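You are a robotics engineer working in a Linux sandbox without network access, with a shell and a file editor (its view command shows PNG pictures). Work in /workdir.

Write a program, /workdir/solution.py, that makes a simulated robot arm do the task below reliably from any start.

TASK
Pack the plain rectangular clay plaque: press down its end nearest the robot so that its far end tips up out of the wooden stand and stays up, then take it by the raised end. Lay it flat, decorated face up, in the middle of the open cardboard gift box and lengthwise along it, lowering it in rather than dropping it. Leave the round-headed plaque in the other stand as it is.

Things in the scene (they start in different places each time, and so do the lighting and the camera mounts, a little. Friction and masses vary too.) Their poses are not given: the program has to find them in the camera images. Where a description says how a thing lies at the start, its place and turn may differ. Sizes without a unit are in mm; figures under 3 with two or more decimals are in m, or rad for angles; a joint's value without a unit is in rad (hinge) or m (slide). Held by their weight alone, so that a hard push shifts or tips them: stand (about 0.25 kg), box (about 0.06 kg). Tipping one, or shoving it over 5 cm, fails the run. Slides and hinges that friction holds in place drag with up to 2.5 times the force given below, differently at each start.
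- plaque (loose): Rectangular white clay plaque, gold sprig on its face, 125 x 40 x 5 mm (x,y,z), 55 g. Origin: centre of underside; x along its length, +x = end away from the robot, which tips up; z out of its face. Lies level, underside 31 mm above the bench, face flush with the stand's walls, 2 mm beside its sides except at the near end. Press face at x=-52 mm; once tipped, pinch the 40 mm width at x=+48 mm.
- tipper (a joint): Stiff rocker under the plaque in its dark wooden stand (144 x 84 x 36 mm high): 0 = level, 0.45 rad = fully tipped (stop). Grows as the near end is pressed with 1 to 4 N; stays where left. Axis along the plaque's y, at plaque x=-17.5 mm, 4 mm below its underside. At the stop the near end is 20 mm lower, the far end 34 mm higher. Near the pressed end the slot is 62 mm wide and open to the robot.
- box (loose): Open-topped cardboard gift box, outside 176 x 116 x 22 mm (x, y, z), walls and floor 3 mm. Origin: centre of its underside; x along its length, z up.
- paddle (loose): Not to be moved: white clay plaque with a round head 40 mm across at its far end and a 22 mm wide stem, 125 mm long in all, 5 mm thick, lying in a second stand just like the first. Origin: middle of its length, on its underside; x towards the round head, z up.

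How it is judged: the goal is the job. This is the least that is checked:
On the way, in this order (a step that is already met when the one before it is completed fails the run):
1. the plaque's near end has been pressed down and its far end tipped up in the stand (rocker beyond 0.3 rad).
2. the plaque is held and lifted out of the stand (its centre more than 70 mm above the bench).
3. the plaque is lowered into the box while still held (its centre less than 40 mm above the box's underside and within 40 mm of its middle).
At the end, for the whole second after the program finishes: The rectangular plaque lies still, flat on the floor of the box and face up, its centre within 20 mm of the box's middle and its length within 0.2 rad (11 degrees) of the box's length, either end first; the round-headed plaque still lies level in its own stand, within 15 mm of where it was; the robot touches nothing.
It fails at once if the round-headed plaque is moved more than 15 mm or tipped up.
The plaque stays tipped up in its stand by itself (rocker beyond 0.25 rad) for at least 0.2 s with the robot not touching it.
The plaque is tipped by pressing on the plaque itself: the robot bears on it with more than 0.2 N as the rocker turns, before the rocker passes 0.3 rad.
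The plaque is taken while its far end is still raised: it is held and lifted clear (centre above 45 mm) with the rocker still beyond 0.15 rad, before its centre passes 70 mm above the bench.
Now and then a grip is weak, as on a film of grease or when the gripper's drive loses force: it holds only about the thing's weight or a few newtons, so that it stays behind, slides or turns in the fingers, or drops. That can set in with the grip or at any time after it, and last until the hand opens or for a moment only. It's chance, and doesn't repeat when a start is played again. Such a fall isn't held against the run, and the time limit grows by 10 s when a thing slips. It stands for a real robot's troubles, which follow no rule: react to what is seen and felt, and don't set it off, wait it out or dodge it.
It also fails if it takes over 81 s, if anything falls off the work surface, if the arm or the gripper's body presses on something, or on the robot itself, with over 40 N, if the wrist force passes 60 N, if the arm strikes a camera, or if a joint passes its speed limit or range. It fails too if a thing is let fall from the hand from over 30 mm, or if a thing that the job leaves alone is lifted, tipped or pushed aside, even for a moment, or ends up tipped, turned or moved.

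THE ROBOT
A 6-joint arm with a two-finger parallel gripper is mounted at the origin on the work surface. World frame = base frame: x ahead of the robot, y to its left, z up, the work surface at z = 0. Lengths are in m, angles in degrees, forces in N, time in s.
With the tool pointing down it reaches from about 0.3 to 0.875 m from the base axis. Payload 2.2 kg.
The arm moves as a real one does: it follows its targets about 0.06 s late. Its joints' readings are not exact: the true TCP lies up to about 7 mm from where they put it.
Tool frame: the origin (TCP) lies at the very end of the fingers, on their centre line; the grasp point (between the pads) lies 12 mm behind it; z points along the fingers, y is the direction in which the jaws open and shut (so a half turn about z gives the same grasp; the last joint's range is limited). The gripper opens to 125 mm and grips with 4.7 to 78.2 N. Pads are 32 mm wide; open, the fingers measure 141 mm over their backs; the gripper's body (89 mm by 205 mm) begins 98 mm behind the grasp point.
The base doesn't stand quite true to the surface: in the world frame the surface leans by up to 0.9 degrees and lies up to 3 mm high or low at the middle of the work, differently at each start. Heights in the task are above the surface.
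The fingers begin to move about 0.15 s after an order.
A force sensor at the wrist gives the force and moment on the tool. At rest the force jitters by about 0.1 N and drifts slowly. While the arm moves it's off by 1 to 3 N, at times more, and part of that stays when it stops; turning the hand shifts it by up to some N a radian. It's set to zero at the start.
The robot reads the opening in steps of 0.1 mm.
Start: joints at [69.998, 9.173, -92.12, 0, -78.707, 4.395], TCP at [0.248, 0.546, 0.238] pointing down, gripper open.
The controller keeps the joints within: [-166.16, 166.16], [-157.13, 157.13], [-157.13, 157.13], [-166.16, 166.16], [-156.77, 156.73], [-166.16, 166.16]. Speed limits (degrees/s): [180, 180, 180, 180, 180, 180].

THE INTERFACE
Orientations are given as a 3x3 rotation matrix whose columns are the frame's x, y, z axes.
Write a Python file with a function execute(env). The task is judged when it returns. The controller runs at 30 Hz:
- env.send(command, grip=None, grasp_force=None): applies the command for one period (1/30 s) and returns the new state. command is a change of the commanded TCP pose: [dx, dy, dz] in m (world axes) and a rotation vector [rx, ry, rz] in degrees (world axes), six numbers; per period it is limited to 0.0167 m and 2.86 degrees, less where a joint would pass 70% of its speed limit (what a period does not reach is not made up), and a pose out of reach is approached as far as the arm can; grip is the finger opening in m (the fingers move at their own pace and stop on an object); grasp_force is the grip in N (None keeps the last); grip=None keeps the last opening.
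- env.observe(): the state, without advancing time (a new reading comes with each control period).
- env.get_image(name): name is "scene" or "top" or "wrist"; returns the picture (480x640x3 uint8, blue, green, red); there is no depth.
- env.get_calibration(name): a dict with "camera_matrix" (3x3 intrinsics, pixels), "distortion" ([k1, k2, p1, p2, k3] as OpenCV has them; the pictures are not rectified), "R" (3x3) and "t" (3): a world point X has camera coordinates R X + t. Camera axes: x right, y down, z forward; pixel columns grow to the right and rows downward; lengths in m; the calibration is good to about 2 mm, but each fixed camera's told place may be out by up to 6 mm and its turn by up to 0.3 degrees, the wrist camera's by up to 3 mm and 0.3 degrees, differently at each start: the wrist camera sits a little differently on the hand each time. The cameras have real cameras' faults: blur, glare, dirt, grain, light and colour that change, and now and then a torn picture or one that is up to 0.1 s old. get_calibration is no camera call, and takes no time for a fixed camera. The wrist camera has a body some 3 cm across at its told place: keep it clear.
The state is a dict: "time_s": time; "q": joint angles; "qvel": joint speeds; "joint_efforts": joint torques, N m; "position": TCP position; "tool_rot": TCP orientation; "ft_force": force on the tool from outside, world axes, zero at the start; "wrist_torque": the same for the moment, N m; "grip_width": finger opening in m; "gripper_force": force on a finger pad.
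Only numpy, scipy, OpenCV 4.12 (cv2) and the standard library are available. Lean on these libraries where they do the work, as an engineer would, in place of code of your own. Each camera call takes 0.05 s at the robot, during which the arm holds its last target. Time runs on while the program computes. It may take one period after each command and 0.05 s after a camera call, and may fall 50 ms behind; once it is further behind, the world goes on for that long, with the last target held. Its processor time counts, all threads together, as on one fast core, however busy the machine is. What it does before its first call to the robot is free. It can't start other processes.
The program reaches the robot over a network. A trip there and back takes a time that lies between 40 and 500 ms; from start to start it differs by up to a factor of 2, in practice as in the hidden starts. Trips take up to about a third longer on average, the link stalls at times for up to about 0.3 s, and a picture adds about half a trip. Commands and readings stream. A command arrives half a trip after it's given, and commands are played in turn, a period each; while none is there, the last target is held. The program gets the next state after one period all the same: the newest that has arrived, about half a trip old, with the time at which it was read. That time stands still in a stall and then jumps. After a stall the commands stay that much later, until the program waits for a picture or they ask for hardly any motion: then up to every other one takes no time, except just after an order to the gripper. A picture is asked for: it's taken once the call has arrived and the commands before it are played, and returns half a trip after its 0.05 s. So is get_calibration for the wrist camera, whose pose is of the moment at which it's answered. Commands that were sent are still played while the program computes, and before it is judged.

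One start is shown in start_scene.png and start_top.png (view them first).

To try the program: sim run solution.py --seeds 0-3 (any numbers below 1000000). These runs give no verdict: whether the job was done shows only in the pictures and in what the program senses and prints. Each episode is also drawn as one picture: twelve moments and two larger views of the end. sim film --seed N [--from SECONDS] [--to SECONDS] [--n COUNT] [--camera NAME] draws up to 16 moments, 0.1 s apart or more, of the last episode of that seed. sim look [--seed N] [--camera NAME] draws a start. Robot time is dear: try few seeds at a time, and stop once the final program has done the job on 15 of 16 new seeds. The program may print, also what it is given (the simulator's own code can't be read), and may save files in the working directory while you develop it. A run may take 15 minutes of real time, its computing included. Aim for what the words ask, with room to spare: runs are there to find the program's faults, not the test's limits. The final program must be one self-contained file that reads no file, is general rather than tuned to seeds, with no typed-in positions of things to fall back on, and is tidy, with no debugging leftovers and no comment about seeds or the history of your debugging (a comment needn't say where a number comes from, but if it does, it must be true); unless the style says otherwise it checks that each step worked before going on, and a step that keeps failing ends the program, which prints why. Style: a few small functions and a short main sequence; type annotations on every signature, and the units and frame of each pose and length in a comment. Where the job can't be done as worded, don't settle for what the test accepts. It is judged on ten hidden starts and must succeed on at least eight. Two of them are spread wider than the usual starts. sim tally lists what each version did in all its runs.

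View /workdir/start_scene.png

View /workdir/start_top.png

```bash
cd /workdir; ls -la; sim --help; sim run --help; sim look --help; sim film --help; nproc; python3 -c "import sys,numpy,scipy,cv2;print(sys.version,numpy.__version__,scipy.__version__,cv2.__version__)"
```

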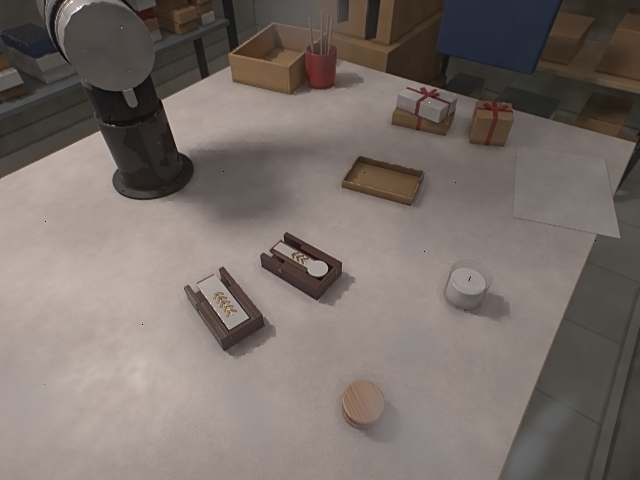

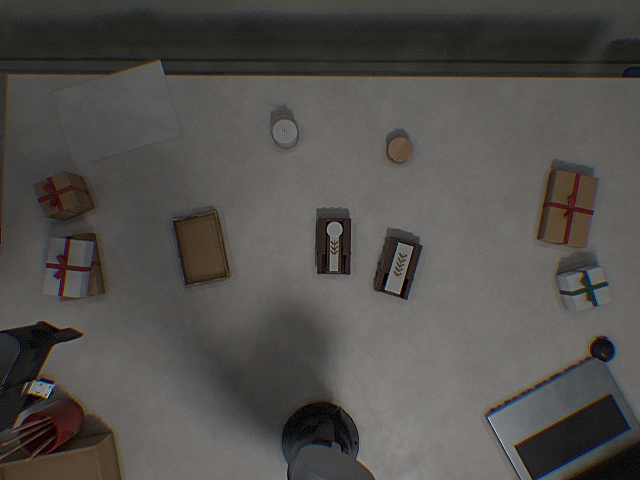

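```text
total 752
drwxr-xr-x  3 agent agent   4096 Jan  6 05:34 .
drwxr-xr-x 23 root  root    4096 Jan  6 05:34 ..
drwxr-xr-x  2 agent agent   4096 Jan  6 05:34 pics
-rw-r--r--  1 agent agent 315313 Jan  1  1970 start_scene.png
-rw-r--r--  1 agent agent 441661 Jan  1  1970 start_top.png
usage: sim [-h] {run,look,film,tally} ...

positional arguments:
  {run,look,film,tally}

options:
  -h, --help            show this help message and exit
usage: sim run [-h] [--seeds SEEDS] [--film] program

positional arguments:
  program

options:
  -h, --help     show this help message and exit
  --seeds SEEDS
  --film
usage: sim look [-h] [--seed SEED] [--camera CAMERA]

options:
  -h, --help       show this help message and exit
  --seed SEED
  --camera CAMERA
usage: sim film [-h] [--seed SEED] [--from START] [--to STOP] [--n N]
                [--camera CAMERA]

options:
  -h, --help       show this help message and exit
  --seed SEED
  --from START
  --to STOP
  --n N
  --camera CAMERA
4
3.13.15 (main, Aug  5 2026, 12:25:43) [GCC 15.3.0] 2.3.5 1.16.1 4.12.0
```

```bash
cd /workdir; for s in 0 1 2 3 4 5 6 7 8 9 10 11; do sim look --seed $s --camera top; done; sim look --seed 0 --camera wrist; sim look --seed 1; ls pics; sim tally
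```

```text
picture: /workdir/pics/look_1.png
picture: /workdir/pics/look_2.png
picture: /workdir/pics/look_3.png
picture: /workdir/pics/look_4.png
picture: /workdir/pics/look_5.png
picture: /workdir/pics/look_6.png
picture: /workdir/pics/look_7.png
picture: /workdir/pics/look_8.png
picture: /workdir/pics/look_9.png
picture: /workdir/pics/look_10.png
picture: /workdir/pics/look_11.png
picture: /workdir/pics/look_12.png
picture: /workdir/pics/look_13.png
picture: /workdir/pics/look_14.png
look_1.png
look_10.png
look_11.png
look_12.png
look_13.png
look_14.png
look_2.png
look_3.png
look_4.png
look_5.png
look_6.png
look_7.png
look_8.png
look_9.png
no runs yet
```

```bash
cd /workdir; python3 -c "
import cv2,numpy as np
ims=[cv2.imread(f'pics/look_{i}.png') for i in range(1,13)]
print(ims[0].shape)
for k in range(2):
  a=ims[6*k:6*k+6]
  cv2.imwrite(f'm{k}.png',np.vstack([np.hstack(a[:3]),np.hstack(a[3:])]))
"
```

View /workdir/m0.png

View /workdir/m1.png

View /workdir/pics/look_13.png

```text
(480, 640, 3)
```

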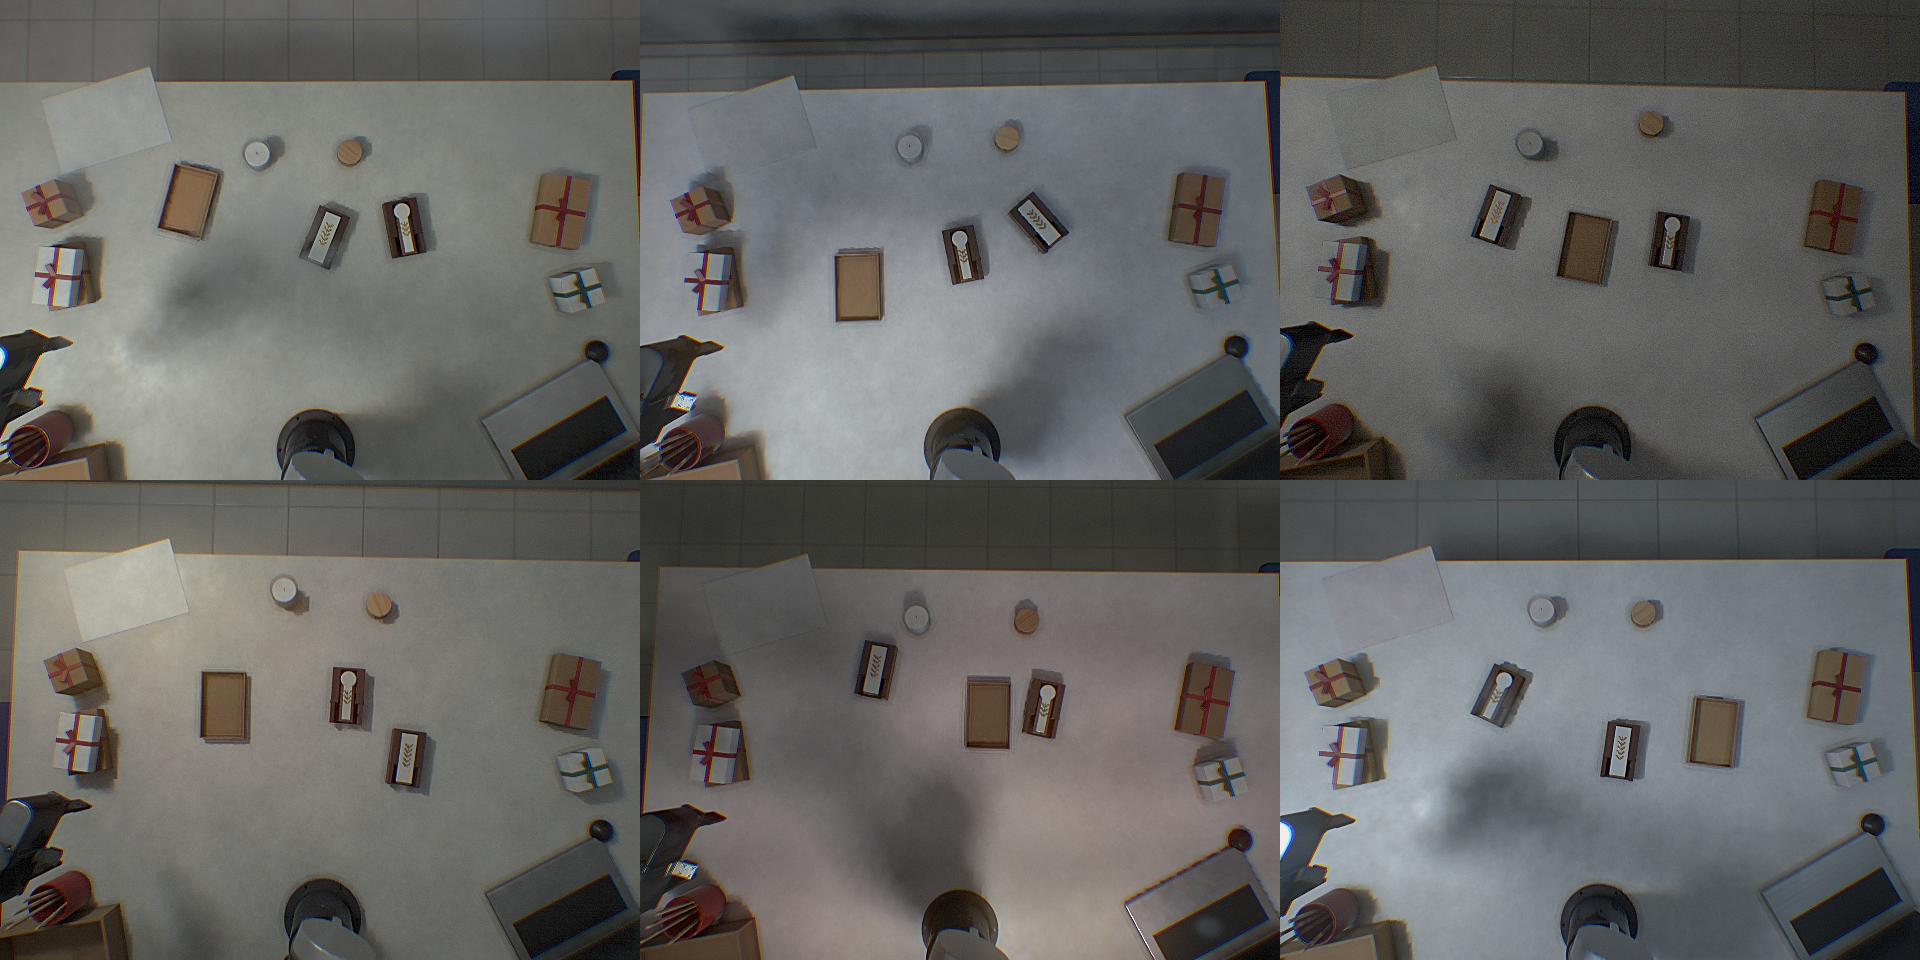

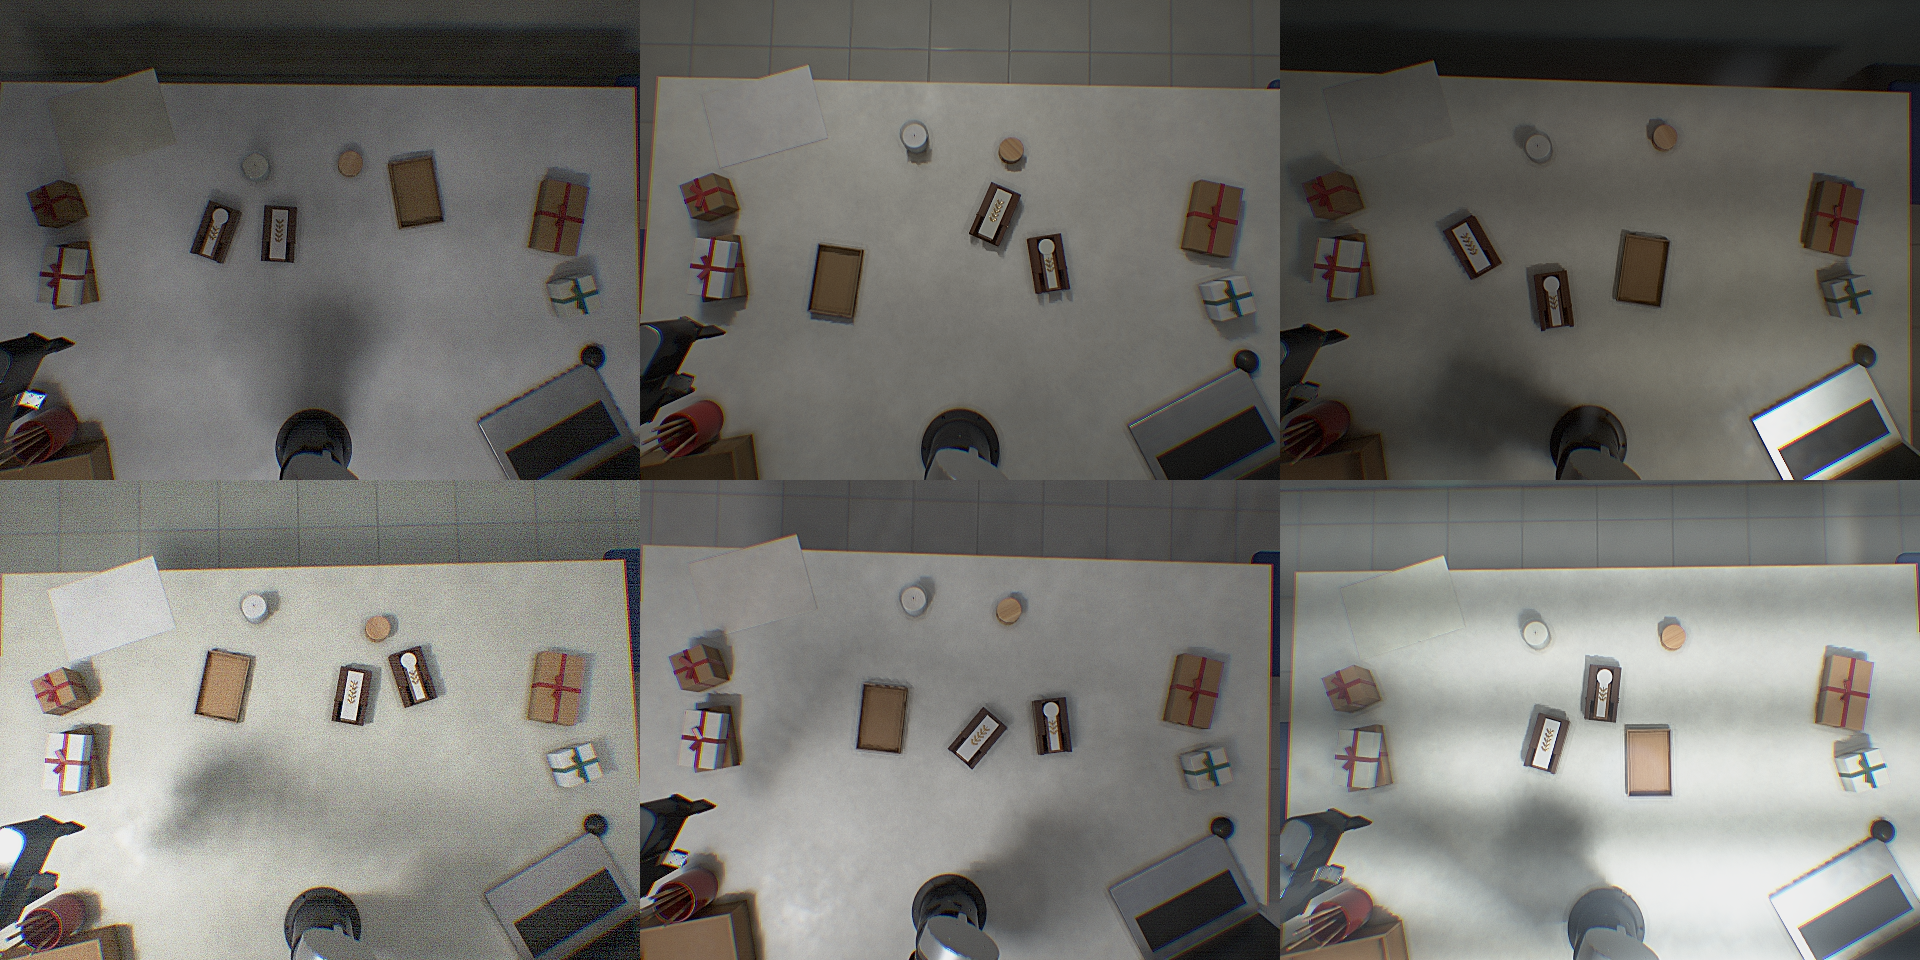

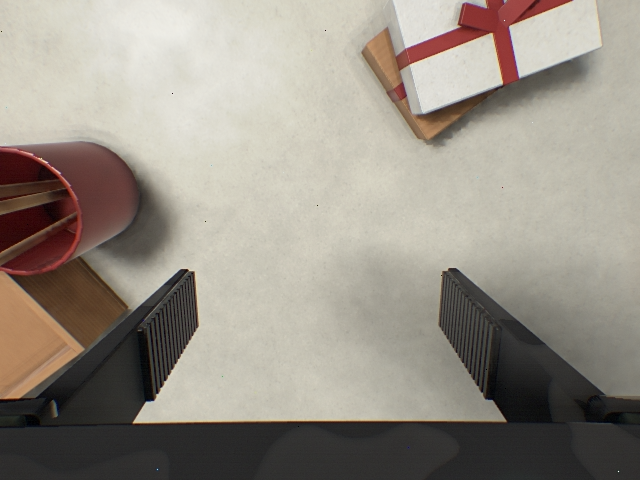

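```bash
cd /workdir; mkdir -p data; cat > probe.py <<'E'
import numpy as np, cv2, pickle, time
np.set_printoptions(precision=4,suppress=True)
def execute(env):
    s=env.observe(); print(s)
    D={}
    for n in ('top','scene','wrist'):
        c=env.get_calibration(n); print(n,c, 'pos',-np.array(c['R']).T@np.array(c['t'])); 
        D[n]=(env.get_image(n),c); print(env.observe()['time_s'])
    R=np.array(s['tool_rot']);p=np.array(s['position'])
    c=D['wrist'][1]
    print('cam in tool',R.T@(-np.array(c['R']).T@np.array(c['t'])-p), R.T@np.array(c['R']).T)
    for i in range(30):
        s=env.send([0.002,0,0,0,0,0],grip=0.0); print(round(s['time_s'],3),s['position'],s['ft_force'],s['grip_width'],s['gripper_force'])
    for i in range(25):
        s=env.send([0,0,0,0,0,0]); print(round(s['time_s'],3),s['position'],s['ft_force'],s['grip_width'],s['gripper_force'])
    D['closed']=(env.get_image('wrist'),env.get_calibration('wrist'),env.observe())
    cv2.imwrite('data/closed.png',D['closed'][0])
    pickle.dump(D,open('data/probe0.pkl','wb'))
E
sim run probe.py --seeds 0; ls data
```

```text
seed 0: ran (5.57 s)
  peaks (forces smoothed over 0.04 s; joint_speed as a share of its limit): {'wrist_N': 1.83, 'joint_speed': 0.04}
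  printed:
    {'time_s': 0.0, 'q': array([ 70.0014,   9.1747, -92.7106,   0.1419, -78.6919,   4.3944]), 'qvel': array([ 0.0536, -0.0078, -0.1437, -0.0198, -0.0932,  0.003 ]), 'joint_efforts': array([ -0.0509, -44.2296,  30.1907,  -1.8574,  -0.1423,   0.0014]), 'position': array([0.2451, 0.542 , 0.2328]), 'tool_rot': array([[ 0.4134,  0.9105, -0.0057],
           [ 0.9105, -0.4135, -0.0086],
           [-0.0102, -0.0016, -0.9999]]), 'ft_force': array([0., 0., 0.]), 'wrist_torque': array([-0.0001, -0.0011,  0.0007]), 'gripper_force': 0.0, 'grip_width': 0.12500799999999998}
    top {'camera_matrix': array([[461.82,   0.  , 319.5 ],
           [  0.  , 461.82, 239.5 ],
           [  0.  ,   0.  ,   1.  ]]), 'distortion': array([-0.,  0.,  0.,  0.,  0.]), 'R': array([[-0.0074, -1.    , -0.0062],
           [-0.9981,  0.0077, -0.0604],
           [ 0.0604,  0.0057, -0.9982]]), 't': array([-0.0069,  0.5342,  1.1748])} pos [ 0.4622 -0.0177  1.2049]
    0.2667
    scene {'camera_matrix': array([[413.4,   0. , 314.8],
           [  0. , 413.4, 247.5],
           [  0. ,   0. ,   1. ]]), 'distortion': array([0.05, 0.  , 0.  , 0.  , 0.  ]), 'R': array([[ 0.7999,  0.6001,  0.0055],
           [ 0.4546, -0.5999, -0.6584],
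           [-0.3918,  0.5292, -0.7527]]), 't': array([-0.4171, -0.2032,  1.0889])} pos [ 0.8527 -0.4478  0.6881]
    0.775
    wrist {'camera_matrix': array([[422.1333,   0.    , 316.5667],
           [  0.    , 422.1333, 239.6333],
           [  0.    ,   0.    ,   1.    ]]), 'distortion': array([0.043, 0.   , 0.   , 0.   , 0.   ]), 'R': array([[ 0.9105, -0.4134, -0.0012],
           [-0.3985, -0.8785,  0.2635],
           [-0.11  , -0.2394, -0.9647]]), 't': array([0.0015, 0.5389, 0.6008])} pos [0.2795 0.6179 0.4375]
    1.45
    cam in tool [ 0.0812 -0.0004 -0.2055] [[ 0.     -0.9673 -0.2536]
     [ 1.     -0.0001  0.0004]
     [-0.0004 -0.2536  0.9673]]
    1.492 [0.2452 0.542  0.2328] [ 0.0459 -0.0871 -0.0518] 0.12500799999999998 0.0
    1.525 [0.2452 0.542  0.2328] [-0.0166 -0.0755  0.0317] 0.12500799999999998 0.0
    1.55 [0.2452 0.542  0.2328] [ 0.1037 -0.0938 -0.043 ] 0.12500799999999998 0.0
    1.567 [0.2452 0.542  0.2328] [ 0.0728 -0.091  -0.0438] 0.12500799999999998 0.0
    1.6 [0.2452 0.542  0.2328] [ 0.0355  0.0292 -0.152 ] 0.12500799999999998 0.0
    1.633 [0.2452 0.542  0.2328] [ 0.0241 -0.1114  0.0438] 0.12500799999999998 0.0
    1.65 [0.2452 0.542  0.2328] [ 0.0893  0.0495 -0.0536] 0.12500799999999998 0.0
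    1.683 [0.2452 0.542  0.2328] [ 0.0436  0.0335 -0.0731] 0.12500799999999998 0.0
    1.717 [0.2452 0.542  0.2328] [ 0.1571  0.0074 -0.0212] 0.12500799999999998 0.0
    1.775 [0.2452 0.542  0.2329] [-1.4085 -0.0322 -0.6561] 0.12500799999999998 0.0
    1.808 [0.2464 0.5423 0.2333] [-2.3123 -0.4868 -0.8722] 0.12500799999999998 0.0
    1.842 [0.249  0.5432 0.2341] [-0.5599  0.5217 -0.318 ] 0.12500799999999998 0.0
    1.85 [0.2498 0.5433 0.2343] [-0.0951  0.4667 -0.431 ] 0.12500799999999998 0.0
    1.883 [0.2529 0.5438 0.2352] [ 0.6235 -0.3364  0.0048] 0.121888 0.0
    1.917 [0.2556 0.5444 0.2359] [ 0.7575 -0.0473  0.3918] 0.11564799999999999 0.0
    1.992 [0.2608 0.5453 0.2369] [-0.0124  0.3118  0.1077] 0.097344 0.0
    2.025 [0.263  0.5454 0.2371] [ 0.1977  0.1991 -0.2018] 0.08839999999999999 0.0
    2.033 [0.2636 0.5455 0.2371] [0.3544 0.285  0.0638] 0.086216 0.0
    2.05 [0.2647 0.5455 0.2372] [0.3812 0.1254 0.0232] 0.08163999999999999 0.0
    2.083 [0.2669 0.5456 0.2374] [-0.1362 -0.0886 -0.1001] 0.07259199999999999 0.0
    2.117 [0.269  0.5457 0.2375] [-0.3144 -0.0279  0.2219] 0.06344 0.0
    2.142 [0.2706 0.5458 0.2376] [-0.3096  0.3819 -0.0447] 0.056471999999999994 0.0
    2.175 [0.2727 0.5459 0.2377] [-0.4176  0.0884 -0.0653] 0.047319999999999994 0.0
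    2.208 [0.2748 0.546  0.2378] [-0.5324  0.082   0.0635] 0.038168 0.0
    2.275 [0.2784 0.5461 0.2379] [-0.1767  0.0882  0.1039] 0.01976 0.0
    2.308 [0.2802 0.5462 0.238 ] [-0.4898  0.4993  0.3672] 0.010816 0.0
    2.358 [0.2829 0.5462 0.238 ] [ 1.7681  0.6381 -0.2049] 0.003744 0.0
    2.392 [0.2833 0.5458 0.238 ] [ 0.5026 -1.0913 -0.6329] 0.001872 0.0
    2.425 [0.2833 0.546  0.2381] [-2.355  -0.1288 -0.5438] 0.000936 0.0
    2.458 [0.2849 0.5465 0.2384] [-1.7212  0.8469 -0.1743] 0.00052 0.0
    2.492 [0.2875 0.5466 0.2386] [-0.5506  0.1684 -0.1386] 0.000416 0.0
    2.517 [0.2895 0.5465 0.2386] [ 0.3565 -0.4273  0.0954] 0.000416 0.0
    2.517 [0.2895 0.5465 0.2386] [ 0.3565 -0.4273  0.0954] 0.000416 0.0
    2.542 [0.2911 0.5464 0.2386] [-0.0044 -0.2271  0.1484] 0.000416 0.0
    2.575 [0.293  0.5465 0.2385] [-0.1724  0.0323  0.0399] 0.000416 0.0
    2.608 [0.2949 0.5465 0.2384] [-0.4129  0.0394 -0.3224] 0.000416 0.0
    2.675 [0.2991 0.5463 0.2383] [ 0.1906  0.123  -0.2915] 0.000416 0.0
    2.708 [0.3012 0.5463 0.2383] [-0.0585  0.2033 -0.383 ] 0.000416 0.0
    2.75 [0.3036 0.5463 0.2383] [ 0.0008  0.3883 -0.4332] 0.000416 0.0
    2.783 [0.3056 0.5464 0.2383] [ 0.3058  0.1561 -0.622 ] 0.000416 0.0
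    2.808 [0.3072 0.5464 0.2383] [ 0.208   0.0907 -0.0082] 0.000416 0.0
    2.833 [0.3086 0.5464 0.2383] [1.5075 0.6412 0.2221] 0.000416 0.0
    2.867 [0.3095 0.546  0.2381] [ 1.8363 -0.259   0.0169] 0.000416 0.0
    2.9 [0.309  0.5458 0.238 ] [ 0.7913 -0.7703 -0.381 ] 0.000416 0.0
    2.958 [0.3082 0.5465 0.2383] [-1.0728  0.9611  0.0987] 0.000416 0.0
    2.992 [0.3086 0.5464 0.2384] [-0.1957  0.2192  0.3063] 0.000416 0.0
    3.0 [0.3087 0.5462 0.2384] [-0.053  -0.3101  0.4405] 0.000416 0.0
    3.008 [0.3089 0.5461 0.2384] [ 0.0696 -0.4932  0.4478] 0.000416 0.0
    3.042 [0.3091 0.5459 0.2383] [ 0.9686 -0.4296  0.1205] 0.000416 0.0
    3.075 [0.3088 0.546  0.2381] [ 0.398   0.2199 -0.2418] 0.000416 0.0
    3.15 [0.3085 0.5462 0.2382] [-0.0268  0.1093 -0.2935] 0.000416 0.0
    3.183 [0.3088 0.5462 0.2384] [ 0.5249  0.0091 -0.0384] 0.000416 0.0
    3.2 [0.3088 0.5462 0.2385] [ 0.5028 -0.1948  0.1597] 0.000416 0.0
    3.217 [0.3088 0.5461 0.2385] [ 0.4347 -0.3336  0.141 ] 0.000416 0.0
    3.25 [0.3085 0.5462 0.2385] [-0.005  -0.0862 -0.0149] 0.000416 0.0
seed 0 drawn, picture: /workdir/pics/film_1_0.png
1 run
closed.png
probe0.pkl
```

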